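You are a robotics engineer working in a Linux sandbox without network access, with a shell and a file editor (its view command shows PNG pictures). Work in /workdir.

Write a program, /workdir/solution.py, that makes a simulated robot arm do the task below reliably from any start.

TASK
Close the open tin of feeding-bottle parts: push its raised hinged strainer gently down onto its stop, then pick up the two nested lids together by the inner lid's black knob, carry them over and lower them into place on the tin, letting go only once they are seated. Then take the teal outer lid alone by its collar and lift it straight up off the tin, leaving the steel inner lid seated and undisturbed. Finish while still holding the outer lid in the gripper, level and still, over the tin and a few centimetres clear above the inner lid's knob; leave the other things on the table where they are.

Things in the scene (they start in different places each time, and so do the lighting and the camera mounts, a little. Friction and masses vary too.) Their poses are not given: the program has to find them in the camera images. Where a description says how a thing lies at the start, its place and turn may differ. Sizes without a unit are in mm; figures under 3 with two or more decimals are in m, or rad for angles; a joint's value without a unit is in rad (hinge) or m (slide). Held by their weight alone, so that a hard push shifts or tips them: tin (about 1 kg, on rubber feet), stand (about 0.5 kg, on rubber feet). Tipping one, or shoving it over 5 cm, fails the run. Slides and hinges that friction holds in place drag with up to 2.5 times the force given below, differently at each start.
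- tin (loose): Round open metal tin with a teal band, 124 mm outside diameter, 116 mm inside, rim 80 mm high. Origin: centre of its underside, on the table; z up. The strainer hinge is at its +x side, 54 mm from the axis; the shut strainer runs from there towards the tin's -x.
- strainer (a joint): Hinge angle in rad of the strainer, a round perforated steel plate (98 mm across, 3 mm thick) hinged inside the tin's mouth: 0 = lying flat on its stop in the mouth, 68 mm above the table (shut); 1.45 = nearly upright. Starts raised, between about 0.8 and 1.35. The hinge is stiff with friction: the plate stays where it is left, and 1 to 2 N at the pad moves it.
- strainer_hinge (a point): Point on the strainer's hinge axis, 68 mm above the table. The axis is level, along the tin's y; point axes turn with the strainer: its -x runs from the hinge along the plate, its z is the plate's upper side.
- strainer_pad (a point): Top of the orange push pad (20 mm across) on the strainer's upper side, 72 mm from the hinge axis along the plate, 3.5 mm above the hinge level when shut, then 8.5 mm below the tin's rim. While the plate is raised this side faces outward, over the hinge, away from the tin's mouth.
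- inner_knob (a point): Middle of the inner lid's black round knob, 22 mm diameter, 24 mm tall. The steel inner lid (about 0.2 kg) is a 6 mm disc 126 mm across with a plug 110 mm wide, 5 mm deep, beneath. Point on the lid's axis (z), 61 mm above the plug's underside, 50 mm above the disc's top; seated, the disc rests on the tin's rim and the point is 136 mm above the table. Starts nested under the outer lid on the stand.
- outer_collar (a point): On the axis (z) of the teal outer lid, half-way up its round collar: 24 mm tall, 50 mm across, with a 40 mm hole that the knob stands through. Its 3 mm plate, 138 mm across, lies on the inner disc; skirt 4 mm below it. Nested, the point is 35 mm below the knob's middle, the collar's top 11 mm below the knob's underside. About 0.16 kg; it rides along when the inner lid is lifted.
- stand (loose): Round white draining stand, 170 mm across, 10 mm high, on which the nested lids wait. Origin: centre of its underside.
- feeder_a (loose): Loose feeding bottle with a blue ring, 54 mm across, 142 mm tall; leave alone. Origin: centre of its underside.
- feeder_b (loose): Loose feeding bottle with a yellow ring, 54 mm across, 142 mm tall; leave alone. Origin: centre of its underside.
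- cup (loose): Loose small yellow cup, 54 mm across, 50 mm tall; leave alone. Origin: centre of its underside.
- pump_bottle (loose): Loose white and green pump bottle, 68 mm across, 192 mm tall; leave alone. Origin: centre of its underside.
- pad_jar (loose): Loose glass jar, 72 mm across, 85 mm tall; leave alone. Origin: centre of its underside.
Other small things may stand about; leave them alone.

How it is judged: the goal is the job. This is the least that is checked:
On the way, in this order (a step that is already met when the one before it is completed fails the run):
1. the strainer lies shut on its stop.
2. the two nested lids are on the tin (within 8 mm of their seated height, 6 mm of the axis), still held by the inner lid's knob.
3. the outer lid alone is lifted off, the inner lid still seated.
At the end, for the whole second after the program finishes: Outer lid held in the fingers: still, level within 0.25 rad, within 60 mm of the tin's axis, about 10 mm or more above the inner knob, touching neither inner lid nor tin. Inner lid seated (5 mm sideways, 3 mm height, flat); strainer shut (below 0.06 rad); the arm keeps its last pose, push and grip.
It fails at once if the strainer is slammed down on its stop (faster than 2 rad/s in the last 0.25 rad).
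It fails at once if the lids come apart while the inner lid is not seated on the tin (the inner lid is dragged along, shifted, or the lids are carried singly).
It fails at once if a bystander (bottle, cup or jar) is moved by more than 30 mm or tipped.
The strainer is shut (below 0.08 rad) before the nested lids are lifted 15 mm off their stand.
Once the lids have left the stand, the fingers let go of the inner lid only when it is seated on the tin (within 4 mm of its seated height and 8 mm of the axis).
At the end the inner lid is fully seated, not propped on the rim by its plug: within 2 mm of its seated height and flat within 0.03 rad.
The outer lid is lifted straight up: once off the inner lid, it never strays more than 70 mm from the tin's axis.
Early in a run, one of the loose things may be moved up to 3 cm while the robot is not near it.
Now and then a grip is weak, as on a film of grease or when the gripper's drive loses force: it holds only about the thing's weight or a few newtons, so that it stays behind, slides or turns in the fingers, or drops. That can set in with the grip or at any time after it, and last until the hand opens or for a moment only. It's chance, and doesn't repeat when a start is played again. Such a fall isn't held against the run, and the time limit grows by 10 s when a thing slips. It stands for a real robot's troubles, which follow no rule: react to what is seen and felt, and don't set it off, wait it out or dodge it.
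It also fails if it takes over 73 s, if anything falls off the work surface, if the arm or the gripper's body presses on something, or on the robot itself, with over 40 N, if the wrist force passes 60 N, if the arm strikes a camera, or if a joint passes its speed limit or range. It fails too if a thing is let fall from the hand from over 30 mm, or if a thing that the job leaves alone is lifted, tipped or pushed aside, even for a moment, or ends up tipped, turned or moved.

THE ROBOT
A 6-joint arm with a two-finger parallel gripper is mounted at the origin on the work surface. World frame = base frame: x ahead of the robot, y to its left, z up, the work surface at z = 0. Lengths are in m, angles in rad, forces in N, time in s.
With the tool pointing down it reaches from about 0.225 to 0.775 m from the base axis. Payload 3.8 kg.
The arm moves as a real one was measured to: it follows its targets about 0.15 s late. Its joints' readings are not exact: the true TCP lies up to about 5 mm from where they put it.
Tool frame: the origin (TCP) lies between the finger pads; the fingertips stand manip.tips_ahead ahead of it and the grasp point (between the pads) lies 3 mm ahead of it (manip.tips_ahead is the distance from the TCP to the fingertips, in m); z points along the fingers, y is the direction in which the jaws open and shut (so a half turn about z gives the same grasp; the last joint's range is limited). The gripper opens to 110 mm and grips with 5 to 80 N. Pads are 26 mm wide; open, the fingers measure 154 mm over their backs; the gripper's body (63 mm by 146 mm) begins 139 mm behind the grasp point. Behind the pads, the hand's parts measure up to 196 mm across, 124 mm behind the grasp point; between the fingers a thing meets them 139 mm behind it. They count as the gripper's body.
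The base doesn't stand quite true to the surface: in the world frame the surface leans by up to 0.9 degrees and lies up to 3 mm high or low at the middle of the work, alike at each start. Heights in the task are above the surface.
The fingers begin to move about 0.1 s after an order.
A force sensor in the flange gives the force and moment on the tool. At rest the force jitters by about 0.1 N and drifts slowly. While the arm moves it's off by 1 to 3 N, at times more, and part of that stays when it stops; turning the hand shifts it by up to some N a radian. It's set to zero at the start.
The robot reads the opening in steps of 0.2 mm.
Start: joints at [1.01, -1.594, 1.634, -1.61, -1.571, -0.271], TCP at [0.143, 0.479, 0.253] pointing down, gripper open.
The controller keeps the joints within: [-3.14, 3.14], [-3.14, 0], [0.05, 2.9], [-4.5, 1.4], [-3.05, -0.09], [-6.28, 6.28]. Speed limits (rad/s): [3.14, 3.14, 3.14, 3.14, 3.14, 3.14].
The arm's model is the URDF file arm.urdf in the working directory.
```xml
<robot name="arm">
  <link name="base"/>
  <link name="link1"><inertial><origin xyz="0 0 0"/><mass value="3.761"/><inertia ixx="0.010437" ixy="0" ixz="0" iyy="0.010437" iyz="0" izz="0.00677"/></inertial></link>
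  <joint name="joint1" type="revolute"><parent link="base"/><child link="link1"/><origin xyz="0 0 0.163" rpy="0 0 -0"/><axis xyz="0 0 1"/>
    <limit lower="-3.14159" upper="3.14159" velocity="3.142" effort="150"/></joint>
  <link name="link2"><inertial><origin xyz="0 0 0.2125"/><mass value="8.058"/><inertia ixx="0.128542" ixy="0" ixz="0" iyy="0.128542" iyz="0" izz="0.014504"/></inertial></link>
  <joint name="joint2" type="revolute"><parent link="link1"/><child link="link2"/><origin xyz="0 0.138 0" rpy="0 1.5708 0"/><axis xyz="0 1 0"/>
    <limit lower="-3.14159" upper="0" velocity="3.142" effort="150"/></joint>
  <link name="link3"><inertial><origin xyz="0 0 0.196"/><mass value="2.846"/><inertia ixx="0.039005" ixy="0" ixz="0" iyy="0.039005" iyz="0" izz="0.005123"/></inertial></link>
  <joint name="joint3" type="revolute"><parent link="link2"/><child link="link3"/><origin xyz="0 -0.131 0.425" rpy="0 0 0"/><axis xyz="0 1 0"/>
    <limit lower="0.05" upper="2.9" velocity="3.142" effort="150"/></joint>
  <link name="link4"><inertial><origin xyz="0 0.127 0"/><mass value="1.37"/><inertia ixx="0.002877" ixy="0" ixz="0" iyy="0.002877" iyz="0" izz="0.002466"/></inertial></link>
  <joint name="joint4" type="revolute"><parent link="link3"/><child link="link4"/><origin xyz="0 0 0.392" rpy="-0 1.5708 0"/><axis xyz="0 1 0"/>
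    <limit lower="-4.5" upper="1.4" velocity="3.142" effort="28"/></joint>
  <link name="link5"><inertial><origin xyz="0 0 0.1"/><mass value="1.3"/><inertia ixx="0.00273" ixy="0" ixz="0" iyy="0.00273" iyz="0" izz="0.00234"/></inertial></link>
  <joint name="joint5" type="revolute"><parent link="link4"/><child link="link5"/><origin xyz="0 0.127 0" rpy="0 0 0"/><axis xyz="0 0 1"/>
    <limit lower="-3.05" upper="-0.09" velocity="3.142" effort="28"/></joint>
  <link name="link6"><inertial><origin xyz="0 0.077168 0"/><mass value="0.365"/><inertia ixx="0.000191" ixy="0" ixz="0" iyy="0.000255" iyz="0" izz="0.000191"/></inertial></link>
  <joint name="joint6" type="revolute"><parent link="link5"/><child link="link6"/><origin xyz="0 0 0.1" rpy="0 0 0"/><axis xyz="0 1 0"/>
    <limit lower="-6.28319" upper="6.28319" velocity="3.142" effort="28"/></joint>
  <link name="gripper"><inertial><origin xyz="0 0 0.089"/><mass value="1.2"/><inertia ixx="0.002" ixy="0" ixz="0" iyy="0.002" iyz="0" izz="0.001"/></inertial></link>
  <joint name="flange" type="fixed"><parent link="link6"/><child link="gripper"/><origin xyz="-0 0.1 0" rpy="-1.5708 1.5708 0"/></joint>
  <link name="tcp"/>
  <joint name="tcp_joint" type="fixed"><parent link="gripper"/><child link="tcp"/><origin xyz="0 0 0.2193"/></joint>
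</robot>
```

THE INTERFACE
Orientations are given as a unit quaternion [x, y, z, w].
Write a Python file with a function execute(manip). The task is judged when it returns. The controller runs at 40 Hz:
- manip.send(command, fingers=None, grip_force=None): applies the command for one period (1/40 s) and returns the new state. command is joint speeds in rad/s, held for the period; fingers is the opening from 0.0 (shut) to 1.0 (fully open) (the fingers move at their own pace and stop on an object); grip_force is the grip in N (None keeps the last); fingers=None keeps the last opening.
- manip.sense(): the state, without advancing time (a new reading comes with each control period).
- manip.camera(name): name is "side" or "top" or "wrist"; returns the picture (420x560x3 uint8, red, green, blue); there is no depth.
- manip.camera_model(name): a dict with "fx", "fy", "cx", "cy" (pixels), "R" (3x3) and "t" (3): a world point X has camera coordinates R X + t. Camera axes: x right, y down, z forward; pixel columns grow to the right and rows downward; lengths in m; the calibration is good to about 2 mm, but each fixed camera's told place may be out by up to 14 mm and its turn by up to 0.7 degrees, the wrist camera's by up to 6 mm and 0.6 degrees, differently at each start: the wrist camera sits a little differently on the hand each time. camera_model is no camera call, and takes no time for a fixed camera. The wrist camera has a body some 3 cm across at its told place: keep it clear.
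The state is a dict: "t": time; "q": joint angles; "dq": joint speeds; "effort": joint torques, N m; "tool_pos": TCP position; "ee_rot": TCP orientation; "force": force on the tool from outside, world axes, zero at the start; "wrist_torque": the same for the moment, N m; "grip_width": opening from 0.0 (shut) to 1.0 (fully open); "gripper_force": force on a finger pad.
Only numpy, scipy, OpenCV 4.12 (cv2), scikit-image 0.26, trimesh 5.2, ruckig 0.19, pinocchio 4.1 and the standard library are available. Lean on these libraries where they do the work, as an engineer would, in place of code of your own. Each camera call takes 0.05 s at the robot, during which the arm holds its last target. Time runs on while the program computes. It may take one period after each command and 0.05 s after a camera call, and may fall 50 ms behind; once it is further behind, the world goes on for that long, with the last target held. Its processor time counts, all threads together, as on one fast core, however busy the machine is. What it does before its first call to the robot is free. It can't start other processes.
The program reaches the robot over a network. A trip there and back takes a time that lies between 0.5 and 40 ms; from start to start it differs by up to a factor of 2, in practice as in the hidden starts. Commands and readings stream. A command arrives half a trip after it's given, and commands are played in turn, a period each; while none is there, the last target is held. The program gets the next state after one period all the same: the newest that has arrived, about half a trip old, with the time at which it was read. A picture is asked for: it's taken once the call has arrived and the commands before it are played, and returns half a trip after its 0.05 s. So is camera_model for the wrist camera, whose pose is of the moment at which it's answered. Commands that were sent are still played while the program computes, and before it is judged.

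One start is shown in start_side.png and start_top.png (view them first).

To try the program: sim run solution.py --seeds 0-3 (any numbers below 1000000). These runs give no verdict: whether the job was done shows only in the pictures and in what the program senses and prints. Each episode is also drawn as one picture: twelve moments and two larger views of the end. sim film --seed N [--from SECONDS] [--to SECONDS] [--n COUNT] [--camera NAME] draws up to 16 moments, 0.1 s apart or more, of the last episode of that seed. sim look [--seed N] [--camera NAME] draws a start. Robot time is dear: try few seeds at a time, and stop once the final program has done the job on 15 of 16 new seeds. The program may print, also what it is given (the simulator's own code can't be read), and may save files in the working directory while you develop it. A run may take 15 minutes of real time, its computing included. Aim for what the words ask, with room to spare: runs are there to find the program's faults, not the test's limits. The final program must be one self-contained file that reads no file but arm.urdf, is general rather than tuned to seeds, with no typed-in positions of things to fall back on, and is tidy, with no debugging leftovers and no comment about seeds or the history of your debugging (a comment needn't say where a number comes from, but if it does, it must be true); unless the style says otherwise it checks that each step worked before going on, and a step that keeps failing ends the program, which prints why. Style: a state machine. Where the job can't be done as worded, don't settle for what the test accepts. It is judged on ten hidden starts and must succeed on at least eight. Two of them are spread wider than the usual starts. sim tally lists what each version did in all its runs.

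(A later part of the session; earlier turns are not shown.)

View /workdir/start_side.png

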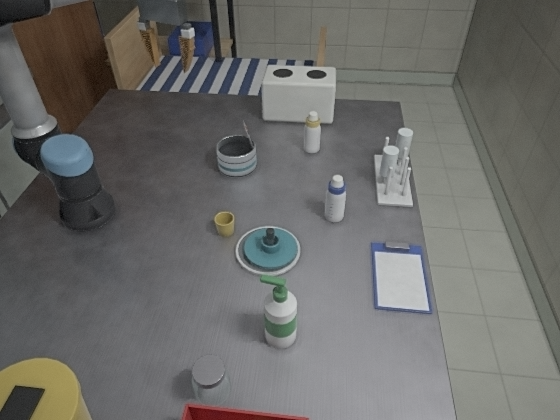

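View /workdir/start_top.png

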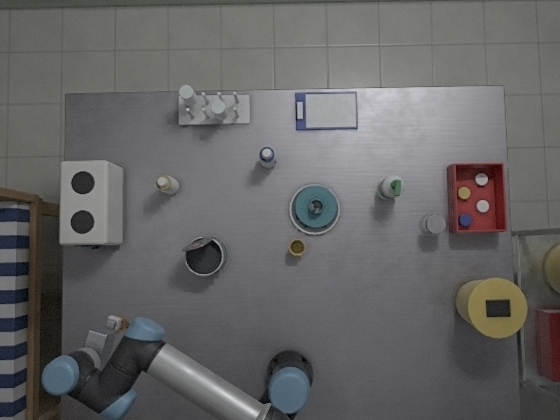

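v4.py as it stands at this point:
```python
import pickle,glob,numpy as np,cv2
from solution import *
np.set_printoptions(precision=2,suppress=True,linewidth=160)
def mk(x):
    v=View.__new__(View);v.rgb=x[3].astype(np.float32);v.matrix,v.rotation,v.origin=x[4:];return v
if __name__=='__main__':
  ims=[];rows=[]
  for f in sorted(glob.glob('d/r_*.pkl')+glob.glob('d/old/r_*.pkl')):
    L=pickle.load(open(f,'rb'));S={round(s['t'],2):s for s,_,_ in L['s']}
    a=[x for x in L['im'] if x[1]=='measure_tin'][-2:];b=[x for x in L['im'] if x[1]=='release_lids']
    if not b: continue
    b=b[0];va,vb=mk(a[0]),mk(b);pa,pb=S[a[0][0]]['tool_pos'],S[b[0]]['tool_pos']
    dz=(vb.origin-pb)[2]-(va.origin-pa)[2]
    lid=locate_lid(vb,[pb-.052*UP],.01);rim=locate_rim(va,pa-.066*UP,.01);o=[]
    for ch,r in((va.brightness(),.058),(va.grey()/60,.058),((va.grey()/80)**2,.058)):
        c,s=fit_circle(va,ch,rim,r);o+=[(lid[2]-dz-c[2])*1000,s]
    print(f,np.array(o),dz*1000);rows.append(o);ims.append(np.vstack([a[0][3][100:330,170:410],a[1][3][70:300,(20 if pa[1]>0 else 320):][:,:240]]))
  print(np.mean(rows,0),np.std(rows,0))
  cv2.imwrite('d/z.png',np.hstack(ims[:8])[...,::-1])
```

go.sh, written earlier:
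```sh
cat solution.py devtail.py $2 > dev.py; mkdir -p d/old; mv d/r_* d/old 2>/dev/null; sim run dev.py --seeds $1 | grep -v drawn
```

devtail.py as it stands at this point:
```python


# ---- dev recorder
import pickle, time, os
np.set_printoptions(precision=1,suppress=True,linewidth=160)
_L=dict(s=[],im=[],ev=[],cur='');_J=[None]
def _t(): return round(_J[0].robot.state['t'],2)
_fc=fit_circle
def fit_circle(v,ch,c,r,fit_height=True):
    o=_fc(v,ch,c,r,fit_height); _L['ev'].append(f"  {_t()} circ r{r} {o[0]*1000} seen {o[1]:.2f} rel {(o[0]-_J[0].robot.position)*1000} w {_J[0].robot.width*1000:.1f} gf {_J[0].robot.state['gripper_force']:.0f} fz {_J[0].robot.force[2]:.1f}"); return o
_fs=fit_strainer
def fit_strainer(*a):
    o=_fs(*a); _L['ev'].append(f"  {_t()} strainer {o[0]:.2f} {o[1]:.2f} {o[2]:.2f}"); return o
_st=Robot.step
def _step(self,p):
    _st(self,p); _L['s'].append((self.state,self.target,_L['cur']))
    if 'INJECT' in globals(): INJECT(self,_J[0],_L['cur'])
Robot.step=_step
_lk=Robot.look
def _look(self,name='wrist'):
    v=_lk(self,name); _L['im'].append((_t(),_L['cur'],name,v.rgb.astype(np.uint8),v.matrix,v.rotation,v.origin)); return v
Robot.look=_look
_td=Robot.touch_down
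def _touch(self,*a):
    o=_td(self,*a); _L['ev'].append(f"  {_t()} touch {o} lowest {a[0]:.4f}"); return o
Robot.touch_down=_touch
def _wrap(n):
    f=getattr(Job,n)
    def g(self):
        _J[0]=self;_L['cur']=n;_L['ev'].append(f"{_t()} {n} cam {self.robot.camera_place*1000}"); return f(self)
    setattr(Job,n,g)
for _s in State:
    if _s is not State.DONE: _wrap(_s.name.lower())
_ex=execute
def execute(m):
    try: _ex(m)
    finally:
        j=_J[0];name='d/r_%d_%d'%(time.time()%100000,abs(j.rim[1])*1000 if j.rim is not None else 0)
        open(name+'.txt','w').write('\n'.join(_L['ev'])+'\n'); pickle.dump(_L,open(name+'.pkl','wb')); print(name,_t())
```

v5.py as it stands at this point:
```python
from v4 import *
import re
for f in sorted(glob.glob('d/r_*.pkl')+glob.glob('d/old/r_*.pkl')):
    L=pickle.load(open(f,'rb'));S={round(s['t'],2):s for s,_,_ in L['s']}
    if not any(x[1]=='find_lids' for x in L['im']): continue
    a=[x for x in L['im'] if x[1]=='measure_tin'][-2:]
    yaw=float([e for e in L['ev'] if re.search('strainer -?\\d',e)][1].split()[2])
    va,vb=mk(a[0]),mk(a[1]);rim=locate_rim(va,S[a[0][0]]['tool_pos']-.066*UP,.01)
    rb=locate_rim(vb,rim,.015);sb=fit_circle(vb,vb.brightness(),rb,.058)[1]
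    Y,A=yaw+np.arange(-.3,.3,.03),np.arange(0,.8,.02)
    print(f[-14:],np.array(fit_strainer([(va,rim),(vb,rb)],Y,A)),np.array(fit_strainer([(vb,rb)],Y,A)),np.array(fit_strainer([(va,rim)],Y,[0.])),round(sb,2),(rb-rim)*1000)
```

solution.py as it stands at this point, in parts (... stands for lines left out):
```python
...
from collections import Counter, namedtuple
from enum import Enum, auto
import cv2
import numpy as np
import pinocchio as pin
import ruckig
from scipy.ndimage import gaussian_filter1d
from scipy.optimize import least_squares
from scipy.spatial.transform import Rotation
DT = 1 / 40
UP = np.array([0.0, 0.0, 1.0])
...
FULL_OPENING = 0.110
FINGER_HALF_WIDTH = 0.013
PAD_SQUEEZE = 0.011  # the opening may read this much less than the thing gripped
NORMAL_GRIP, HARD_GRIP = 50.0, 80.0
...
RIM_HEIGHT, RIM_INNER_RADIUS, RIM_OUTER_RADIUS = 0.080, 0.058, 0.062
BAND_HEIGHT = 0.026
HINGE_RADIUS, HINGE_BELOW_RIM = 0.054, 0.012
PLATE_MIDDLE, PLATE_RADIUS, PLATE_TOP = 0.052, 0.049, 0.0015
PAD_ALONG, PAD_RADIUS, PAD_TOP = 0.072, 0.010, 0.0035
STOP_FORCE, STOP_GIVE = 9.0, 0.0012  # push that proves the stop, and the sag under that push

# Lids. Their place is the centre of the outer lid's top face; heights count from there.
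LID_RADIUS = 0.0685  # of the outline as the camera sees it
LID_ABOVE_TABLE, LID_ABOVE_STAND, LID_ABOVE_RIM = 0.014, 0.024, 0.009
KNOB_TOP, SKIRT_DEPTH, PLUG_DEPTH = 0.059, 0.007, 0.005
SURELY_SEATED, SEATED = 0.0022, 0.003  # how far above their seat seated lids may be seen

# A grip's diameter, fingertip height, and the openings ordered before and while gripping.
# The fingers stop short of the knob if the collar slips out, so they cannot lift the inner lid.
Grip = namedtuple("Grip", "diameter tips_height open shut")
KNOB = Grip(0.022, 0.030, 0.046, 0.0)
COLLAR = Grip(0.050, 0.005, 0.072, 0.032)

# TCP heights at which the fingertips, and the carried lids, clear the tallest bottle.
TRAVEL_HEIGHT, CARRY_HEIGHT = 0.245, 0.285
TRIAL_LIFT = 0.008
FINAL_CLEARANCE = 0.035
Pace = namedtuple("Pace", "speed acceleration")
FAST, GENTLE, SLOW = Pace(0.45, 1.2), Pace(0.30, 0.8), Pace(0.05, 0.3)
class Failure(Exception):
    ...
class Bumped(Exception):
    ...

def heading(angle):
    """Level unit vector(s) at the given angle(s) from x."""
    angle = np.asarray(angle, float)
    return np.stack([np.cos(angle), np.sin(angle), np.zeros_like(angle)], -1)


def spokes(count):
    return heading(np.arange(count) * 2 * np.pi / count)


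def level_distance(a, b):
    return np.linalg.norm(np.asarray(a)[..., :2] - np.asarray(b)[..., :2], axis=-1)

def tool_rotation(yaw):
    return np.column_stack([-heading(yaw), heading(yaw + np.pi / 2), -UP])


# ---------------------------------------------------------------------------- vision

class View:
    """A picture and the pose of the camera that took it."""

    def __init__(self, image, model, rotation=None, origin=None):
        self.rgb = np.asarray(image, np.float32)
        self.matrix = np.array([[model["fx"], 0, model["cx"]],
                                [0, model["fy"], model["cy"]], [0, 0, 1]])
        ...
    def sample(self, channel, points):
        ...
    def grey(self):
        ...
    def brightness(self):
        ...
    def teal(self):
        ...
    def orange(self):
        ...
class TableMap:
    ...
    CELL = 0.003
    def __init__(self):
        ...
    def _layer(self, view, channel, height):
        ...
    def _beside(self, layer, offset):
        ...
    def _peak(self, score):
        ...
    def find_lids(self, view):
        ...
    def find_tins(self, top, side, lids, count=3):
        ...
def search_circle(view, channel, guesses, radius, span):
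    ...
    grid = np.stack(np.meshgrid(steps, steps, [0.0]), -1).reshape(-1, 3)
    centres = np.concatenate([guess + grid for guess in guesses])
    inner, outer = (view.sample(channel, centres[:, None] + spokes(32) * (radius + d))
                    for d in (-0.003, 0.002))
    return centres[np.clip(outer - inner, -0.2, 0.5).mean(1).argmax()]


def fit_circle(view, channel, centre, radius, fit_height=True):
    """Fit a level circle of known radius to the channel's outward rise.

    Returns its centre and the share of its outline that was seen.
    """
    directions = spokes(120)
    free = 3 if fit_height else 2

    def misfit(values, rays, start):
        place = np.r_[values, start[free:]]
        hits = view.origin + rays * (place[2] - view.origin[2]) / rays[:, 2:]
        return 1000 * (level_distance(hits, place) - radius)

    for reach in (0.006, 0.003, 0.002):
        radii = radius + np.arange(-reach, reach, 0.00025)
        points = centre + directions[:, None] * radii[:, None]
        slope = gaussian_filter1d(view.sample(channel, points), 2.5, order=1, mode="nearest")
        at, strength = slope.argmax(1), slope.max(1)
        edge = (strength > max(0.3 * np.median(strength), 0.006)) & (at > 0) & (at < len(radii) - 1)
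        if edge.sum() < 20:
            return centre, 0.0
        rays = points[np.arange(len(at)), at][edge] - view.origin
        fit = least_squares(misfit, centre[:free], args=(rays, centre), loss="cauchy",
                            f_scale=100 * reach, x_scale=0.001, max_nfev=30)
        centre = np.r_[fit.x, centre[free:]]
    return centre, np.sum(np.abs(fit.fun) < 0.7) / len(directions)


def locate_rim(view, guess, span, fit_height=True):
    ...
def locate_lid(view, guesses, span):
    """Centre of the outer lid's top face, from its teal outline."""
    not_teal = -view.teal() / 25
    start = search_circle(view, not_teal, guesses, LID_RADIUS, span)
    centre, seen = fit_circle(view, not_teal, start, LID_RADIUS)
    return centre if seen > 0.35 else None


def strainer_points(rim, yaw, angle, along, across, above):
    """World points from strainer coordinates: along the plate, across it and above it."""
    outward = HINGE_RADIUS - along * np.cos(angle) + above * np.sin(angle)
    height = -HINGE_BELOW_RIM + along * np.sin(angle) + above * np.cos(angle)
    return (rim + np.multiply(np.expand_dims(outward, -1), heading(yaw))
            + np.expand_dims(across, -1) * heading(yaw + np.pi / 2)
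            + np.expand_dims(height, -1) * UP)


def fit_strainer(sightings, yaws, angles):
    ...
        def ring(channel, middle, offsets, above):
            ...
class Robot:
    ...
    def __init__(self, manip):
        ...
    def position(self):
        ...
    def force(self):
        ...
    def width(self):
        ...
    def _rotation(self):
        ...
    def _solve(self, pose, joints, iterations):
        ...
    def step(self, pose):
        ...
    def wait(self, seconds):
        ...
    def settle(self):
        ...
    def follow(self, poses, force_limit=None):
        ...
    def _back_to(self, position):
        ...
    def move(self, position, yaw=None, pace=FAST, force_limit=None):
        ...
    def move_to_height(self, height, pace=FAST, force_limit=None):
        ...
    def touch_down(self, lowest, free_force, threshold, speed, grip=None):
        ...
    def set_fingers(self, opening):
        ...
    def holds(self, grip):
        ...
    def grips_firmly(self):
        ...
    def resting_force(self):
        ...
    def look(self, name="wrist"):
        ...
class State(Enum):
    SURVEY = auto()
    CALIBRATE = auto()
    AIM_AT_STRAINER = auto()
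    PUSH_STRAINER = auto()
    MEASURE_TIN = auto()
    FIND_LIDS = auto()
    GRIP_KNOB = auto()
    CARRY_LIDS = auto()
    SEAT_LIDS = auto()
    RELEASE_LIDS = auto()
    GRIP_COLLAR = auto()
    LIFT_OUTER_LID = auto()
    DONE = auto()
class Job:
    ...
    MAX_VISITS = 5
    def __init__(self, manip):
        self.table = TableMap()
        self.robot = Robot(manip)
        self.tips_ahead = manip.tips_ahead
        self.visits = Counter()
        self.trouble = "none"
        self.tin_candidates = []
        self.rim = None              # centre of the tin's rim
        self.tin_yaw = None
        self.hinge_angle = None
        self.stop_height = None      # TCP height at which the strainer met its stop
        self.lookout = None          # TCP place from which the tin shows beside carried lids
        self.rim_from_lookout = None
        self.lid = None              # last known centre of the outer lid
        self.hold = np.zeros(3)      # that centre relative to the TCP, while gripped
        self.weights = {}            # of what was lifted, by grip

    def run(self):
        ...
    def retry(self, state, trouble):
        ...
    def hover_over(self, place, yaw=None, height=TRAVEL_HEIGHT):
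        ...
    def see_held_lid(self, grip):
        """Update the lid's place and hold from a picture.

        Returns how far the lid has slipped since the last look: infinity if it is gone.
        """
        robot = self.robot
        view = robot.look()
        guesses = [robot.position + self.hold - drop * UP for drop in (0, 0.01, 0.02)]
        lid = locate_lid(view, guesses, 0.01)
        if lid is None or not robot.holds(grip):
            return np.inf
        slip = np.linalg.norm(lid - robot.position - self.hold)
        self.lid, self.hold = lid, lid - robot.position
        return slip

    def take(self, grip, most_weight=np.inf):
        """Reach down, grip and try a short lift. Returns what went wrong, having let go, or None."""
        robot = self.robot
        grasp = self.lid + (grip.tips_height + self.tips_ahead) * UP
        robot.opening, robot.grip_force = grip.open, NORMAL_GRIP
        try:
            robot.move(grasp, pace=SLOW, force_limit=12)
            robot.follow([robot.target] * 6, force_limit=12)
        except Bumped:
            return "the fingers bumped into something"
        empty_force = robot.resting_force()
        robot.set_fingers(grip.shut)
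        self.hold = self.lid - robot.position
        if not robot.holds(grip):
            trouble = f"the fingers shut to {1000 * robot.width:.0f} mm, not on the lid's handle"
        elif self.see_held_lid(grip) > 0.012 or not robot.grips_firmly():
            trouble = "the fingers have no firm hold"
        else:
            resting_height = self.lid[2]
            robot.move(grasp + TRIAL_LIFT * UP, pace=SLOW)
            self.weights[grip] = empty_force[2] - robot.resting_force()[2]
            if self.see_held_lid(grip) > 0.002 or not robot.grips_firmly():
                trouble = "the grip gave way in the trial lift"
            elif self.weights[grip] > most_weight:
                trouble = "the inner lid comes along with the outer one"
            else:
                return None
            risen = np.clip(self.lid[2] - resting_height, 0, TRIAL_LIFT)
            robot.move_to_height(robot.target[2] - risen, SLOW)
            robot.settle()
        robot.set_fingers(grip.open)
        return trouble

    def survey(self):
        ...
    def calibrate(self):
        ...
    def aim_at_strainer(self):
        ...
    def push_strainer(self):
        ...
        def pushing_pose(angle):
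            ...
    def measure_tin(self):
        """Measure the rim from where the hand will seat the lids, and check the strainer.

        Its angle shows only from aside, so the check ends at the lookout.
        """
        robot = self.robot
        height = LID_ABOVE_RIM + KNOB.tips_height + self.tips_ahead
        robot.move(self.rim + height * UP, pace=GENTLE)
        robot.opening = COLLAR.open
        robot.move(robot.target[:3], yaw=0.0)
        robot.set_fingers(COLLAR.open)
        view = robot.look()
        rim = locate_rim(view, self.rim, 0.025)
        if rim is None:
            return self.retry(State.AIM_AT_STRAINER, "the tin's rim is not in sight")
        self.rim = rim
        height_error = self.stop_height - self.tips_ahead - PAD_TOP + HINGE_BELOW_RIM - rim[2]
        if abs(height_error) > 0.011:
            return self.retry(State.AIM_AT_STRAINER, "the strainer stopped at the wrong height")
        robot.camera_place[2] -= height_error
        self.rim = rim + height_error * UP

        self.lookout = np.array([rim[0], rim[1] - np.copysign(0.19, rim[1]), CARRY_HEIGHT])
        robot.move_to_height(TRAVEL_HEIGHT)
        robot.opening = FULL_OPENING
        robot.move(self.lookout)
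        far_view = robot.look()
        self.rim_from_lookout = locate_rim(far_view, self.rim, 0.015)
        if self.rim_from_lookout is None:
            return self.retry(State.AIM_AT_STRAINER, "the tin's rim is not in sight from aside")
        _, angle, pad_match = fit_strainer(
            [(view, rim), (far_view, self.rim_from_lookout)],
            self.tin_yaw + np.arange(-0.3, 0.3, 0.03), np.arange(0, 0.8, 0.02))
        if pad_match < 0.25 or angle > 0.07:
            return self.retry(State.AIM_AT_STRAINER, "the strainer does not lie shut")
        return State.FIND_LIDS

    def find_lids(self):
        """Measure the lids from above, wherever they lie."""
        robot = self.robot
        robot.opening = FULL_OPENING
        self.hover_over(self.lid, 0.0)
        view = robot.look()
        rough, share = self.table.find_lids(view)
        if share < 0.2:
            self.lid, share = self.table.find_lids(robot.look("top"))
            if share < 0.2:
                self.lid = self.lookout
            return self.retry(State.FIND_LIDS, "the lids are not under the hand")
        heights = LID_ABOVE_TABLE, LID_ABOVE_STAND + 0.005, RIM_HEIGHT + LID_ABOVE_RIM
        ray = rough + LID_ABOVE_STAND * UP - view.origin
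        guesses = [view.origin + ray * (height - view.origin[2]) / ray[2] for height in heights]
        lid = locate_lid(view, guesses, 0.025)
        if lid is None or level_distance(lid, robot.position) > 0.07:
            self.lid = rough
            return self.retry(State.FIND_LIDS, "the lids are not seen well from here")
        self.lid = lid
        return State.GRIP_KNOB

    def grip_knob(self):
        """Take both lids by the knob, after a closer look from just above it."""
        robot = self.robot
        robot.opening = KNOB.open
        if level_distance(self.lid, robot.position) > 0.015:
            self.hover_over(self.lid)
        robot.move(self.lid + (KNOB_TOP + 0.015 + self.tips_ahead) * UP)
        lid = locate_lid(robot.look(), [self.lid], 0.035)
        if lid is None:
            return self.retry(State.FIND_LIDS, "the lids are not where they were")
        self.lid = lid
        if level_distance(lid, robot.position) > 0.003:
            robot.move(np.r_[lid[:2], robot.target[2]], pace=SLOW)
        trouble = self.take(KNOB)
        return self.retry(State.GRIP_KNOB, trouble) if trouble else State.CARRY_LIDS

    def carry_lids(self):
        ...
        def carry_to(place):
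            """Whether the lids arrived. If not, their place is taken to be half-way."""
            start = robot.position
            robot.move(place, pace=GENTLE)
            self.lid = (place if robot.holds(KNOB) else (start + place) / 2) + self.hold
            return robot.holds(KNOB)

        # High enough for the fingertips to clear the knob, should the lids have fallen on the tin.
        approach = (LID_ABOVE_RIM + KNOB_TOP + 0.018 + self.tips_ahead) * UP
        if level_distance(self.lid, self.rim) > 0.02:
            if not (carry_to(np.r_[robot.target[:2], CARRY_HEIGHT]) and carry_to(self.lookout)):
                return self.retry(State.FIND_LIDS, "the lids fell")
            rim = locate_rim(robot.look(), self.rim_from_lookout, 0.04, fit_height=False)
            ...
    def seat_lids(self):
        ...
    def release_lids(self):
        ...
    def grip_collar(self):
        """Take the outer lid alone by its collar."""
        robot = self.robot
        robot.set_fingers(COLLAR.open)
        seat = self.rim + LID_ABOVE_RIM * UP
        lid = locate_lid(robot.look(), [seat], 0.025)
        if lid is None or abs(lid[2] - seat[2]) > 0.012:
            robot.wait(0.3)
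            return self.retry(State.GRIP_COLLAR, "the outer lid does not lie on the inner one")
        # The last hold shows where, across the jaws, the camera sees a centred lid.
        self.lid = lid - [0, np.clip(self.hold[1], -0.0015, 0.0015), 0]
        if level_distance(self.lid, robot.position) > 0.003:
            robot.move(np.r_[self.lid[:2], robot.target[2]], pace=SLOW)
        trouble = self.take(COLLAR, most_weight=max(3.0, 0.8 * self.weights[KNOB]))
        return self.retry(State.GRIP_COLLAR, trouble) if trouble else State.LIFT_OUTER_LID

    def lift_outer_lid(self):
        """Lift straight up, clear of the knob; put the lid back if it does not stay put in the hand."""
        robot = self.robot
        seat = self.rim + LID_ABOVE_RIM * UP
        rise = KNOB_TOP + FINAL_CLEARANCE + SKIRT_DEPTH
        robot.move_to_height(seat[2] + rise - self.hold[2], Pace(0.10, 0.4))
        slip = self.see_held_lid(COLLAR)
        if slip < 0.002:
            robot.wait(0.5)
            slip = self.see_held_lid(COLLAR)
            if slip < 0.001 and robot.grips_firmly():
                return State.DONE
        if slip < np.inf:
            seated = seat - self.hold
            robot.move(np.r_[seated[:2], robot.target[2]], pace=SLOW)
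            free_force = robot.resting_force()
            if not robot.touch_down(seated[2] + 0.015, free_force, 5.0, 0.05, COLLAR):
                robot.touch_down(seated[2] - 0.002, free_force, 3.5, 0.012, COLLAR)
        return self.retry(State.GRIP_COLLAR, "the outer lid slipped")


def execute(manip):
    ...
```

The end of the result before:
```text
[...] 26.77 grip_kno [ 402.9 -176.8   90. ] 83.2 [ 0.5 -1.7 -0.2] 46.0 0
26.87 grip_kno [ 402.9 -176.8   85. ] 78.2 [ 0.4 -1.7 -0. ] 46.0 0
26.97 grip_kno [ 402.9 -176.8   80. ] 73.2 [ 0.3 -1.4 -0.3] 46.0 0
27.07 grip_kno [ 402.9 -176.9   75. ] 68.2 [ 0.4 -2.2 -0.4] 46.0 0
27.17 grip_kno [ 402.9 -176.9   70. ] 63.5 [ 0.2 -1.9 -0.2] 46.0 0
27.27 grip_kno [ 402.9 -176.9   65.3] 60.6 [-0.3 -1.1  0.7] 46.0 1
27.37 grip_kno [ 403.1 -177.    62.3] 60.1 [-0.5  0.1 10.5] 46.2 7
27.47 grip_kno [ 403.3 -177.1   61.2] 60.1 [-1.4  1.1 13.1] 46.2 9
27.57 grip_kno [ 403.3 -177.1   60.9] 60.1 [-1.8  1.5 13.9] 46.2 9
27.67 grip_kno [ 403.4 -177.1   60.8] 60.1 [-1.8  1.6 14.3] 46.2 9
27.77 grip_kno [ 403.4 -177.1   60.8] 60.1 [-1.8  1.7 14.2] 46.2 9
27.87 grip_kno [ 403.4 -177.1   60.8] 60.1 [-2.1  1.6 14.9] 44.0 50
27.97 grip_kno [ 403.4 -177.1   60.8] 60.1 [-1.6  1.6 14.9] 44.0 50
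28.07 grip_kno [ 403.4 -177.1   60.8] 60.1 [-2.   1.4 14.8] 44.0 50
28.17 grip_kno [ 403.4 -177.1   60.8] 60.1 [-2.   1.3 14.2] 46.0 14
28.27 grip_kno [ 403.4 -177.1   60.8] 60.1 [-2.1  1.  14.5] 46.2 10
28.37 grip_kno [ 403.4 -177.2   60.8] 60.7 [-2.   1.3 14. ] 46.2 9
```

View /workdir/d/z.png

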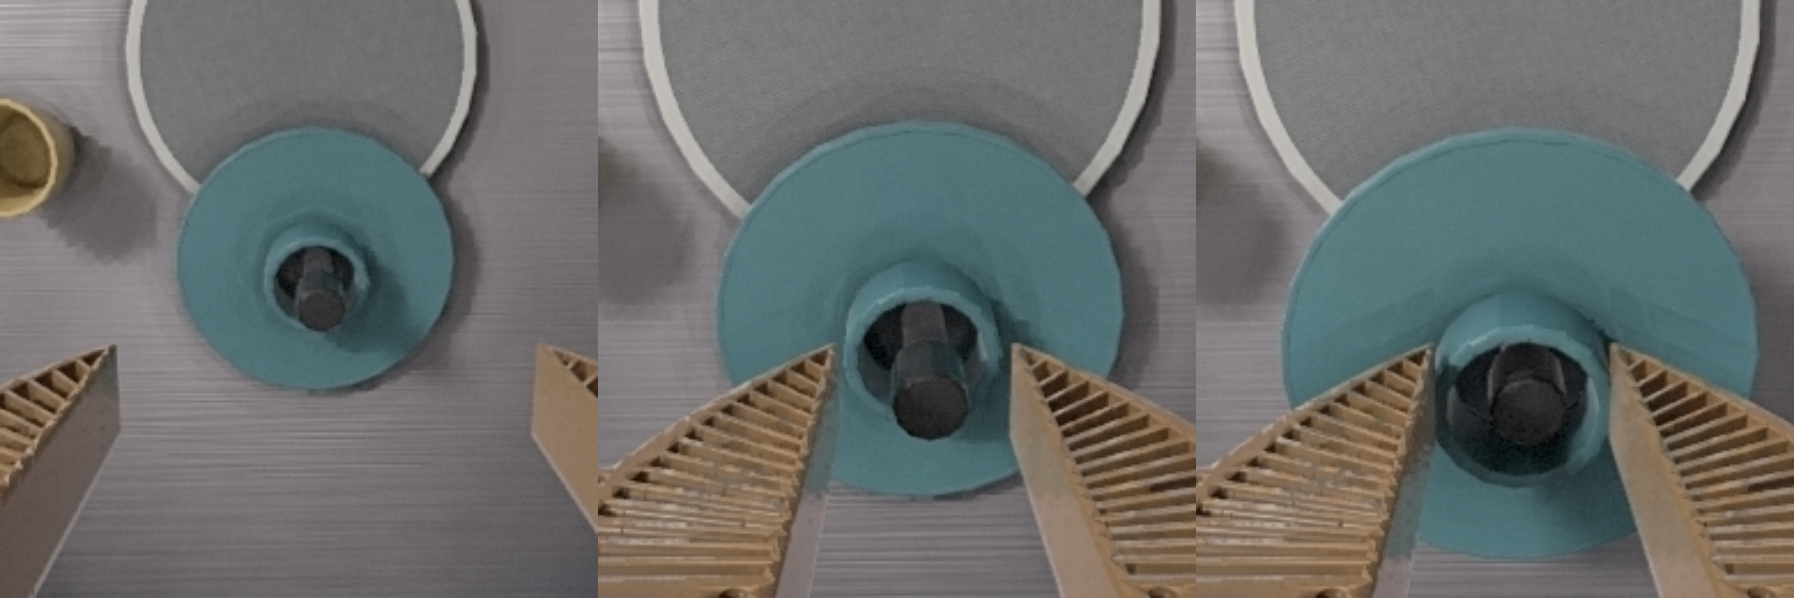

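```bash
cd /workdir; cp solution.py d/sol_v3.py; python3 - <<'E'
s=open('solution.py').read()
def rep(a,b,n=1):
    global s
    assert s.count(a)==n,(a,s.count(a))
    s=s.replace(a,b)
def between(a,b,new):
    global s
    i=s.index(a);j=s.index(b,i);s=s[:i]+new+s[j:]
between("def fit_circle(","def strainer_points(",'''def fit_circle(view, channel, centre, radius, free=3):
    """Fit a circle of known radius to the channel's outward rise, starting level at `centre`.

    Of x, y, z and the two sideways parts of its axis, the first `free` are fitted.
    """
    values = np.r_[centre, 0.0, 0.0]

    def placed(fitted):
        x, y, z, *lean = np.r_[fitted, values[free:]]
        return np.array([x, y, z]), unit(np.r_[lean, 1.0])

    def misfit(fitted, rays):
        middle, axis = placed(fitted)
        hits = view.origin + rays * ((middle - view.origin) @ axis / (rays @ axis))[:, None]
        return 1000 * (np.linalg.norm(hits - middle, axis=1) - radius)

    for reach in (0.006, 0.003, 0.002):
        middle, axis = placed(values[:free])
        radii = radius + np.arange(-reach, reach, 0.00025)
        points = middle + unit(np.cross(spokes(120), axis))[:, None] * radii[:, None]
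        slope = gaussian_filter1d(view.sample(channel, points), 2.5, order=1, mode="nearest")
        at, strength = slope.argmax(1), slope.max(1)
        edge = (strength > max(0.3 * np.median(strength), 0.006)) & (at > 0) & (at < len(radii) - 1)
        if edge.sum() < 20:
            return Circle(middle, axis, 0.0)
        rays = points[np.arange(len(at)), at][edge] - view.origin
        fit = least_squares(misfit, values[:free], args=(rays,), loss="cauchy", f_scale=100 * reach,
                            x_scale=[0.001, 0.001, 0.001, 0.02, 0.02][:free], max_nfev=30)
        values[:free] = fit.x
    return Circle(*placed(fit.x), np.sum(np.abs(fit.fun) < 0.7) / len(at))


def locate_rim(view, guess, span, fit_height=True):
    """Centre of the tin's rim, from the edge between its dark inside and bright top."""
    light = view.brightness()
    start = search_circle(view, light, [guess], RIM_INNER_RADIUS, span)
    rim = fit_circle(view, light, start, RIM_INNER_RADIUS, 3 if fit_height else 2)
    return rim.centre if rim.seen > 0.4 and abs(rim.centre[2] - guess[2]) < 0.025 else None


def locate_lid(view, guesses, span):
    """The outer lid's top face, from its teal outline; taken as level unless it clearly leans."""
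    not_teal = -view.teal() / 25
    start = search_circle(view, not_teal, guesses, LID_RADIUS, span)
    level = fit_circle(view, not_teal, start, LID_RADIUS)
    leaning = fit_circle(view, not_teal, level.centre, LID_RADIUS, free=5)
    leans = np.hypot(*leaning.axis[:2]) > 0.06 and leaning.seen >= level.seen
    lid = leaning if leans else level
    return lid if lid.seen > 0.35 else None


''')
rep('''def spokes(count):''','''def unit(vectors):
    return vectors / np.linalg.norm(vectors, axis=-1, keepdims=True)


def spokes(count):''')
rep('''class View:''','''Circle = namedtuple("Circle", "centre axis seen")  # seen: the share of its outline that was found


class View:''')
rep('''        slip = np.linalg.norm(lid - robot.position - self.hold)
        self.lid, self.hold = lid, lid - robot.position
''','''        slip = np.linalg.norm(lid.centre - robot.position - self.hold)
        self.lid, self.hold = lid.centre, lid.centre - robot.position
''')
rep('''    def take(self, grip, most_weight=np.inf):
        """Reach down, grip and try a short lift. Returns what went wrong, having let go, or None."""
        robot = self.robot
        grasp = self.lid + (grip.tips_height + self.tips_ahead) * UP
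        robot.opening, robot.grip_force = grip.open, NORMAL_GRIP
        try:
''','''    def take(self, grip, lid, most_weight=np.inf):
        """Reach down, grip and try a short lift. Returns what went wrong, having let go, or None."""
        robot = self.robot
        self.lid = lid.centre
        lean = lid.axis * [1, 1, 0]
        grasp = (lid.centre + (grip.tips_height + 0.015) * lean
                 + (grip.tips_height + self.tips_ahead + 0.025 * np.linalg.norm(lean)) * UP)
        robot.opening, robot.grip_force = grip.open, NORMAL_GRIP
        try:
            if level_distance(grasp, robot.position) > 0.003:
                robot.move(np.r_[grasp[:2], robot.target[2]], pace=SLOW, force_limit=12)
''')
rep('''level_distance(lid, robot.position) > 0.07:''','''level_distance(lid.centre, robot.position) > 0.07:''')
rep('''        self.lid = lid
        return State.GRIP_KNOB''','''        self.lid = lid.centre
        return State.GRIP_KNOB''')
rep('''        self.lid = lid
        if level_distance(lid, robot.position) > 0.003:
            robot.move(np.r_[lid[:2], robot.target[2]], pace=SLOW)
        trouble = self.take(KNOB)
''','''        trouble = self.take(KNOB, lid)
''')
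rep('''        self.lid = lid
        seat = self.rim + LID_ABOVE_RIM * UP
        if lid[2] - seat[2] > SEATED or level_distance(lid, seat) > 0.005:''','''        self.lid = lid.centre
        seat = self.rim + LID_ABOVE_RIM * UP
        if self.lid[2] - seat[2] > SEATED or level_distance(self.lid, seat) > 0.005:''')
rep("abs(lid[2] - seat[2]) > 0.012","abs(lid.centre[2] - seat[2]) > 0.015")
between("        # The last hold shows","        return self.retry(State.GRIP_COLLAR, trouble)",'''        trouble = self.take(COLLAR, lid, most_weight=max(3.0, 0.8 * self.weights[KNOB]))
''')
rep("KNOB = Grip(0.022, 0.030, 0.046, 0.0)","KNOB = Grip(0.022, 0.031, 0.054, 0.0)")
rep("self.hold = np.zeros(3)      #","self.hold = None             #")
open('solution.py','w').write(s)
d=open('devtail.py').read()
d=d.replace("r,fit_height=True):\n    o=_fc(v,ch,c,r,fit_height)","r,free=3):\n    o=_fc(v,ch,c,r,free)").replace("seen {o[1]:.2f}","seen {o[2]:.2f} ax {o[1][:2]*100 if free==5 else ''}")
open('devtail.py','w').write(d)
E
cat > v6.py <<'E'
from v4 import *
import collections
T=collections.defaultdict(list)
for f in sorted(glob.glob('d/r_*.pkl')+glob.glob('d/old/r_*.pkl')):
    L=pickle.load(open(f,'rb'));ev=[e.replace('[',' ').replace(']',' ').split() for e in L['ev'] if 'r0.068' in e]
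    for x in L['im']:
        e=[e for e in ev if float(e[0])==x[0]]
        if not e: continue
        c=np.array(e[0][3:6],float)/1000;v=mk(x);ch=-v.teal()/25
        a=fit_circle(v,ch,c,LID_RADIUS);b=fit_circle(v,ch,a.centre,LID_RADIUS,5)
        t=np.hypot(*b.axis[:2])
        if t>.04: print(f[-14:],x[0],x[1],a.centre*1000,round(a.seen,2),b.centre*1000,b.axis[:2],round(b.seen,2))
        else: T[x[1]].append(b.axis[:2])
for k,t in T.items(): print(k,len(t),np.mean(t,0)*100,np.std(t,0)*100,np.abs(t).max(0)*100)
E
python3 v6.py
```

```text
_22376_262.pkl 25.79 find_lids [ 611.34 -102.13   26.13] 0.99 [ 611.14 -101.93   27.63] [-0.04  0.01] 1.0
_22465_145.pkl 17.93 find_lids [ 604.49 -266.23   25.11] 0.98 [ 604.53 -266.01   27.5 ] [-0.05  0.  ] 0.97
_23075_255.pkl 28.34 find_lids [507.27  21.36  13.3 ] 0.94 [507.49  21.43  16.18] [-0.03  0.05] 0.98
_23075_255.pkl 30.12 grip_knob [508.4   20.92  14.24] 0.78 [508.34  21.36  15.45] [-0.03  0.04] 0.79
_23075_255.pkl 49.71 lift_outer_lid [516.07 260.04 169.29] 0.14 [519.45 266.71 175.57] [0.29 0.57] 0.33
_23372_172.pkl 42.02 seat_lids [ 515.71 -172.77   91.57] 0.63 [ 515.68 -172.52   91.86] [-0.05  0.02] 0.72
_23372_172.pkl 44.02 seat_lids [ 515.26 -172.42   96.58] 0.65 [ 515.24 -172.12   97.21] [-0.06  0.02] 0.71
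_23372_172.pkl 44.6 seat_lids [ 513.78 -172.28   97.17] 0.63 [ 513.79 -172.04   97.21] [-0.06  0.01] 0.72
_23372_172.pkl 45.77 seat_lids [ 513.39 -172.31   91.06] 0.62 [ 513.44 -172.01   91.12] [-0.05  0.02] 0.69
_23372_172.pkl 46.42 release_lids [ 513.43 -172.49   88.3 ] 0.68 [ 513.26 -172.01   91.15] [-0.05  0.02] 0.78
_23372_172.pkl 46.77 grip_collar [ 513.46 -172.63   88.34] 0.72 [ 513.28 -171.96   91.3 ] [-0.05  0.02] 0.78
_23372_172.pkl 48.26 grip_collar [ 513.41 -172.92   88.07] 0.57 [ 513.33 -172.42   91.55] [-0.05  0.02] 0.72
_23372_172.pkl 49.06 grip_collar [ 513.21 -172.53   95.98] 0.57 [ 513.18 -172.37   99.23] [-0.05  0.01] 0.72
_23372_172.pkl 50.68 lift_outer_lid [ 513.22 -172.49  189.31] 0.63 [ 513.22 -172.36  192.6 ] [-0.06  0.02] 0.72
_23372_172.pkl 51.23 lift_outer_lid [ 513.26 -172.91  189.17] 0.62 [ 513.18 -172.39  192.52] [-0.05  0.01] 0.72
r_23486_77.pkl 26.94 find_lids [ 481.6  -212.02   18.91] 0.91 [ 481.82 -213.38   20.83] [-0.   -0.12] 0.98
r_23486_77.pkl 28.1 grip_knob [ 481.53 -212.47   19.13] 0.61 [ 481.92 -213.39   20.67] [ 0.   -0.13] 0.79
r_23486_77.pkl 30.02 grip_knob [ 482.34 -209.05   21.38] 0.66 [ 482.33 -209.98   22.12] [-0.01 -0.08] 0.7
r_23486_77.pkl 30.9 grip_knob [ 481.85 -210.     28.42] 0.66 [ 481.92 -210.76   29.31] [-0.01 -0.06] 0.7
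r_23486_77.pkl 35.88 seat_lids [641.09  79.92 137.66] 0.63 [641.14  79.14 137.95] [ 0.   -0.07] 0.7
r_23486_77.pkl 38.48 seat_lids [640.42  77.86  98.9 ] 0.65 [640.55  77.32  99.26] [ 0.   -0.06] 0.7
_23626_229.pkl 24.92 find_lids [ 403.25 -176.78   10.68] 0.75 [ 403.44 -177.21   21.14] [-0.15 -0.01] 0.97
_23626_229.pkl 26.12 grip_knob [ 403.18 -177.82    9.01] 0.52 [ 403.43 -177.41   20.41] [-0.15 -0.01] 0.78
_23626_229.pkl 29.19 grip_knob [ 402.3  -177.34   65.64] 0.52 [ 402.92 -177.33   62.31] [-0.14 -0.  ] 0.72
_23626_229.pkl 31.54 grip_knob [ 401.89 -176.56  104.23] 0.42 [ 402.37 -177.47  116.15] [-0.15 -0.  ] 0.72
_23626_229.pkl 33.64 grip_knob [ 401.37 -175.6   147.13] 0.4 [ 401.47 -176.6   158.23] [-0.15 -0.01] 0.72
find_lids 24 [-1.66  1.07] [1.03 1.09] [3.24 2.87]
grip_knob 88 [-1.61  0.81] [0.5  0.67] [3.02 2.25]
seat_lids 53 [-1.31  0.57] [0.57 0.83] [2.65 3.76]
release_lids 18 [-1.36  0.73] [0.56 0.52] [2.65 1.69]
grip_collar 54 [-1.41  0.54] [0.53 0.56] [2.49 1.69]
lift_outer_lid 37 [-1.38  0.49] [0.57 0.72] [2.4  1.53]
```

```bash
cd /workdir; cat > v7.py <<'E'
from v4 import *
rows=[]
for f in sorted(glob.glob('d/r_*.pkl')+glob.glob('d/old/r_*.pkl')):
    L=pickle.load(open(f,'rb'));S={round(s['t'],2):s for s,_,_ in L['s']}
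    b=[x for x in L['im'] if x[1]=='release_lids']
    if not b: continue
    a=[x for x in L['im'] if x[1]=='measure_tin'][-2];b=b[0];h=[x for x in L['im'] if x[1]=='seat_lids'][-1];g=[x for x in L['im'] if x[1]=='grip_knob'][0]
    va=mk(a);pa=S[a[0]]['tool_pos'];rim=locate_rim(va,pa-.066*UP,.01);r5=fit_circle(va,va.brightness(),rim,.058,5)
    def lid(x,d):
        v=mk(x);p=S[x[0]]['tool_pos'];ch=-v.teal()/25;c=fit_circle(v,ch,search_circle(v,ch,[p-d*UP],LID_RADIUS,.01),LID_RADIUS,5)
        return c.centre[2]-((v.origin-p)[2]-(va.origin-pa)[2]),c.axis[:2]
    (zb,ab),(zh,ah),(_,ag)=lid(b,.052),lid(h,.052),lid(g,.096)
    o=np.r_[(zb-rim[2])*1e3,(zh-rim[2])*1e3,(zb-r5.centre[2])*1e3,(zh-r5.centre[2])*1e3,(ab-r5.axis[:2])*100,(ab-ag)*100,(ah-ag)*100];print(f[-14:],o)
    if '23372' not in f: rows.append(o)
print(np.mean(rows,0),np.std(rows,0))
E
python3 v7.py
```

```text
_22242_309.pkl [ 8.87  9.04  7.85  8.02  0.66 -0.25  0.76  0.65  0.44  0.48]
_22372_142.pkl [10.93 10.74  8.41  8.21  3.33  1.53  0.2  -0.28  0.29 -1.27]
_22372_206.pkl [9.54 9.53 8.72 8.71 0.84 0.12 0.47 1.08 0.77 1.35]
r_22373_77.pkl [ 9.6   9.81  8.25  8.45  1.43  0.46  0.19 -0.24 -0.33 -1.02]
_22376_262.pkl [10.26 10.07  8.61  8.42  1.63  0.26  0.72 -0.27  0.6  -0.39]
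_22465_145.pkl [ 9.24  9.42  7.6   7.78  2.08 -0.09  0.92 -1.37  0.38 -1.35]
_22466_250.pkl [ 9.89  9.58  8.92  8.61  0.6   0.11  0.19 -0.97  0.53 -0.5 ]
_22705_240.pkl [11.11 11.45  8.27  8.62  3.07 -1.34  0.13 -1.58 -0.5  -1.76]
_22707_172.pkl [10.27 10.37  8.86  8.95  0.9   0.82 -0.18  1.79 -0.34  1.8 ]
_22714_381.pkl [8.4  8.48 6.93 7.01 2.87 0.5  1.92 0.11 1.37 1.04]
_22718_150.pkl [ 9.99 10.16  7.92  8.09  2.   -0.17  0.9   0.52  0.78  0.77]
_22809_216.pkl [10.18  9.97  8.35  8.14  1.94  1.34 -0.2  -0.43  0.21 -0.33]
_22836_214.pkl [ 9.7   9.47  8.13  7.9   0.63  0.22  0.26 -2.13  0.25 -1.52]
r_22860_82.pkl [10.14 10.12  8.88  8.86  0.84 -0.24 -0.2   0.91 -0.56 -0.05]
r_22877_80.pkl [10.45 10.29  8.34  8.18  1.57  0.77 -0.87 -0.6  -0.52 -0.76]
r_23071_96.pkl [10.58 10.53  8.72  8.67  1.71  0.99  0.74 -0.95  1.   -1.07]
_23075_255.pkl [ 9.62  9.76  8.29  8.44  1.8  -0.7   1.01 -0.77  0.7  -1.28]
_23372_172.pkl [11.81 11.7  10.68 10.58 -2.54  0.08 -2.5   0.32 -2.62  0.28]
r_23486_77.pkl [ 9.43 11.54  8.4  10.51  1.24  0.6   0.67  1.25  0.93 -3.52]
_23740_291.pkl [10.2  10.34  9.09  9.24  0.86 -0.81 -0.08 -0.96 -0.05 -1.  ]
[ 9.92 10.04  8.34  8.46  1.58  0.22  0.4  -0.22  0.31 -0.55] [0.65 0.73 0.5  0.68 0.81 0.71 0.6  1.01 0.55 1.22]
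```

```bash
cd /workdir; python3 - <<'E'
s=open('solution.py').read()
def rep(a,b,n=1):
    global s
    assert s.count(a)==n,(a,s.count(a))
    s=s.replace(a,b)
def between(a,b,new):
    global s
    i=s.index(a);j=s.index(b,i);s=s[:i]+new+s[j:]
rep("def locate_rim(view, guess, span, fit_height=True):","def locate_rim(view, guess, span, free=3):")
rep("3 if fit_height else 2)","free)")
rep("0.04, fit_height=False)","0.04, free=2)")
rep("locate_rim(view, self.rim, 0.025)","locate_rim(view, self.rim, 0.025, free=5)")
rep("from its teal outline; taken as level unless it clearly leans.","from its teal outline.")
between("    leaning = fit_circle","    return lid if","    lid = fit_circle(view, not_teal, level.centre, LID_RADIUS, free=5)\n")
rep("LID_RADIUS = 0.0685","LID_RADIUS = 0.0687")
rep("0.0022, 0.003  #","0.0015, 0.0023  #")
rep("if slip < 0.001 and","if slip < 0.0015 and")
open('solution.py','w').write(s)
E
cat > v8.py <<'E'
from v4 import *
D=[]
for f in sorted(glob.glob('d/r_*.pkl')+glob.glob('d/old/r_*.pkl')):
    L=pickle.load(open(f,'rb'));S={round(s['t'],2):s for s,_,_ in L['s']}
    I=[x for x in L['im'] if x[1] in('grip_collar','lift_outer_lid')][-4:]
    if len(I)<4: continue
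    H=np.array([locate_lid(mk(x),[S[x[0]]['tool_pos']-(.027+d)*UP for d in(0,.01,.02)],.01).centre-S[x[0]]['tool_pos'] for x in I])
    D.append(np.linalg.norm(np.diff(H,axis=0),axis=1)*1000)
print(np.array(D).T)
E
python3 v8.py; cat inj2a.py > /dev/null; for a in "3 inj2a.py" "11 inj3.py"; do bash go.sh $a; sed -n '/carry_lids/,$p' d/r_*.txt | grep -v 'ax  rel'; done
```

```text
[[0.06 0.06 0.1  0.06 0.07 0.14 0.05 0.06 0.14 0.41 0.14 0.07 0.19 0.1  0.04 0.09 0.1  0.02 0.17 0.11]
 [0.18 0.11 0.2  0.16 0.05 0.08 0.12 0.16 0.1  0.06 0.08 0.22 0.12 0.06 0.05 0.09 0.22 0.07 0.23 0.07]
 [0.11 0.06 0.1  0.05 0.22 0.11 0.04 0.13 0.22 0.12 0.05 0.02 0.11 0.06 0.14 0.02 0.2  0.11 0.08 0.11]]
seed 3: ran (48.12 s, 0.11 s of it while the program computed)
  peaks (forces smoothed over 0.04 s; joint_speed as a share of its limit): {'wrist_N': 12.47, 'joint_speed': 0.53}
  printed:
    Done: the outer lid is held above the closed tin.
    d/r_23997_229 46.77
1 run
29.1 carry_lids cam [ -76.8    4.1 -194.9]
33.96 seat_lids cam [ -76.8    4.1 -194.9]
  34.23 circ r0.0687 [474.  229.3 128.8] seen 0.72 ax [-15.2  -0.8] rel [  6.6   0.4 -56.6] w 18.1 gf 50 fz -3.7
  36.48 touch None lowest 0.1532
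  36.76 circ r0.0687 [467.3 228.9  96.4] seen 0.72 ax [-15.6  -0.8] rel [  6.6   0.4 -56.5] w 18.1 gf 50 fz -3.8
  37.76 touch 0.14775606337258151 lowest 0.1391
  37.98 circ r0.0687 [465.5 228.9  91.1] seen 0.72 ax [-11.7  -0.5] rel [  4.5   0.3 -56.5] w 18.1 gf 50 fz 0.2
  38.66 circ r0.0687 [467.1 228.9  97.7] seen 0.72 ax [-14.6  -0.4] rel [  6.2   0.4 -56.6] w 18.1 gf 50 fz -4.2
  38.88 touch None lowest 0.1532
  39.11 circ r0.0687 [467.1 228.9  96.4] seen 0.72 ax [-14.7  -0.4] rel [  6.2   0.4 -56.5] w 18.1 gf 50 fz -3.8
  40.78 touch 0.14267380498413998 lowest 0.1391
  41.06 circ r0.0687 [462.4 228.8  86.2] seen 0.67 ax [-3.8 -0.7] rel [  0.7   0.1 -56.6] w 18.1 gf 50 fz 2.9
41.06 release_lids cam [ -76.8    4.1 -194.9]
  41.71 circ r0.0687 [462.8 229.1  85. ] seen 0.78 ax [-1.4  0. ] rel [  1.2   0.4 -57.7] w 72.0 gf 0 fz -0.1
41.71 grip_collar cam [ -76.8    4.1 -194.9]
  42.06 circ r0.0687 [462.8 229.1  85. ] seen 0.79 ax [-1.3  0.1] rel [  1.2   0.4 -57.7] w 72.0 gf 0 fz -0.1
  43.72 circ r0.0687 [462.7 228.2  84.8] seen 0.69 ax [-1.2 -0.1] rel [  0.2  -0.9 -27.5] w 46.2 gf 50 fz 0.1
  44.57 circ r0.0687 [462.6 228.2  92.6] seen 0.68 ax [-1. -0.] rel [  0.2  -0.9 -27.5] w 46.2 gf 50 fz -1.9
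44.57 lift_outer_lid cam [ -76.8    4.1 -194.9]
  46.22 circ r0.0687 [462.5 228.2 187.7] seen 0.71 ax [-1.8 -0.4] rel [  0.   -0.9 -27.2] w 46.2 gf 50 fz -2.1
  46.77 circ r0.0687 [462.5 228.2 187.8] seen 0.70 ax [-1.7 -0.2] rel [  0.   -0.9 -27.2] w 46.2 gf 50 fz -1.9
seed 11: ran (51.15 s, 0.15 s of it while the program computed)
  peaks (forces smoothed over 0.04 s; joint_speed as a share of its limit): {'wrist_N': 11.09, 'joint_speed': 0.54}
  printed:
    inject seat 31.68 [ 508.3 -172.3  169.8]
    32.2 s: the lids fell; going to FIND_LIDS
    Done: the outer lid is held above the closed tin.
    d/r_24143_172 49.74
1 run
25.27 carry_lids cam [ -81.7    8.8 -200. ]
29.98 seat_lids cam [ -81.7    8.8 -200. ]
  30.26 circ r0.0687 [ 510.3 -172.2  131.4] seen 0.71 ax [-1.   1.2] rel [  1.    0.  -55.8] w 18.1 gf 50 fz -3.2
  31.86 touch None lowest 0.1543
  32.16 circ r0.0687 [ 509.6 -170.8   86.6] seen 0.76 ax [-0.8  1.3] rel [  1.1   1.6 -76.8] w 27.0 gf 0 fz 0.2
32.16 find_lids cam [ -81.7    8.8 -200. ]
  33.27 circ r0.0687 [ 509.6 -172.6   86.2] seen 1.00 ax [-1.2  0.5] rel [  -0.6   -0.4 -158.7] w 110.1 gf 0 fz -0.2
33.27 grip_knob cam [ -81.7    8.8 -200. ]
  34.24 circ r0.0687 [ 509.5 -171.7   86.5] seen 0.79 ax [-1.2  1.4] rel [ -0.1   0.9 -95.8] w 53.9 gf 0 fz 0.7
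  36.14 circ r0.0687 [ 509.5 -170.7   86.8] seen 0.70 ax [-1.3  1.6] rel [  0.7   0.4 -53.1] w 18.1 gf 50 fz -0.2
  36.99 circ r0.0687 [ 509.3 -170.4   94.4] seen 0.71 ax [-1.1  1.6] rel [  0.6   0.6 -53.1] w 18.1 gf 50 fz -3.9
36.99 carry_lids cam [ -81.7    8.8 -200. ]
37.65 seat_lids cam [ -81.7    8.8 -200. ]
  37.95 circ r0.0687 [ 510.  -171.7  133.8] seen 0.72 ax [-0.8  1.4] rel [  0.6   0.5 -53.3] w 18.1 gf 50 fz -3.8
  40.27 touch None lowest 0.1518
  40.55 circ r0.0687 [ 513.8 -172.2   98.2] seen 0.72 ax [-0.9  1.1] rel [  0.6   0.5 -53.3] w 18.1 gf 50 fz -3.3
  41.9 touch 0.14348323163989116 lowest 0.1378
  41.95 circ r0.0687 [ 515.9 -172.6   90.2] seen 0.71 ax [-5.  2.] rel [  2.4   0.3 -53. ] w 18.1 gf 50 fz 3.8
  42.67 circ r0.0687 [ 514.  -172.2   96.9] seen 0.71 ax [-1.3  1.5] rel [  0.7   0.6 -53.2] w 18.1 gf 50 fz -3.5
  42.83 touch None lowest 0.1517
  42.83 circ r0.0687 [ 514.  -172.2   96.9] seen 0.71 ax [-1.3  1.4] rel [  0.7   0.6 -53.2] w 18.1 gf 50 fz -3.6
  44.13 touch 0.14286071862611602 lowest 0.1377
  44.16 circ r0.0687 [ 516.3 -172.6   89.9] seen 0.71 ax [-5.5  2.4] rel [  2.9   0.4 -52.8] w 18.1 gf 50 fz 8.8
44.16 release_lids cam [ -81.7    8.8 -200. ]
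  44.81 circ r0.0687 [ 516.  -172.7   89.3] seen 0.79 ax [-7.   2.3] rel [  2.6   0.3 -53.6] w 72.0 gf 0 fz 0.2
44.81 grip_collar cam [ -81.7    8.8 -200. ]
  45.16 circ r0.0687 [ 516.  -172.6   89.4] seen 0.79 ax [-7.1  2.2] rel [  2.6   0.4 -53.5] w 72.0 gf 0 fz 0.4
  46.72 circ r0.0687 [ 516.  -171.2   89.7] seen 0.72 ax [-7.4  2.4] rel [  1.5   1.  -28.6] w 46.4 gf 50 fz 0.4
  47.59 circ r0.0687 [ 515.9 -171.1   97.4] seen 0.72 ax [-7.3  2.3] rel [  1.5   1.1 -28.7] w 46.4 gf 50 fz -1.9
47.59 lift_outer_lid cam [ -81.7    8.8 -200. ]
  49.19 circ r0.0687 [ 516.  -171.2  189.1] seen 0.72 ax [-7.4  1.9] rel [  1.4   0.9 -28.8] w 46.4 gf 50 fz -1.8
  49.74 circ r0.0687 [ 515.9 -171.1  189.2] seen 0.72 ax [-7.2  1.9] rel [  1.4   1.  -28.8] w 46.4 gf 50 fz -1.9
```

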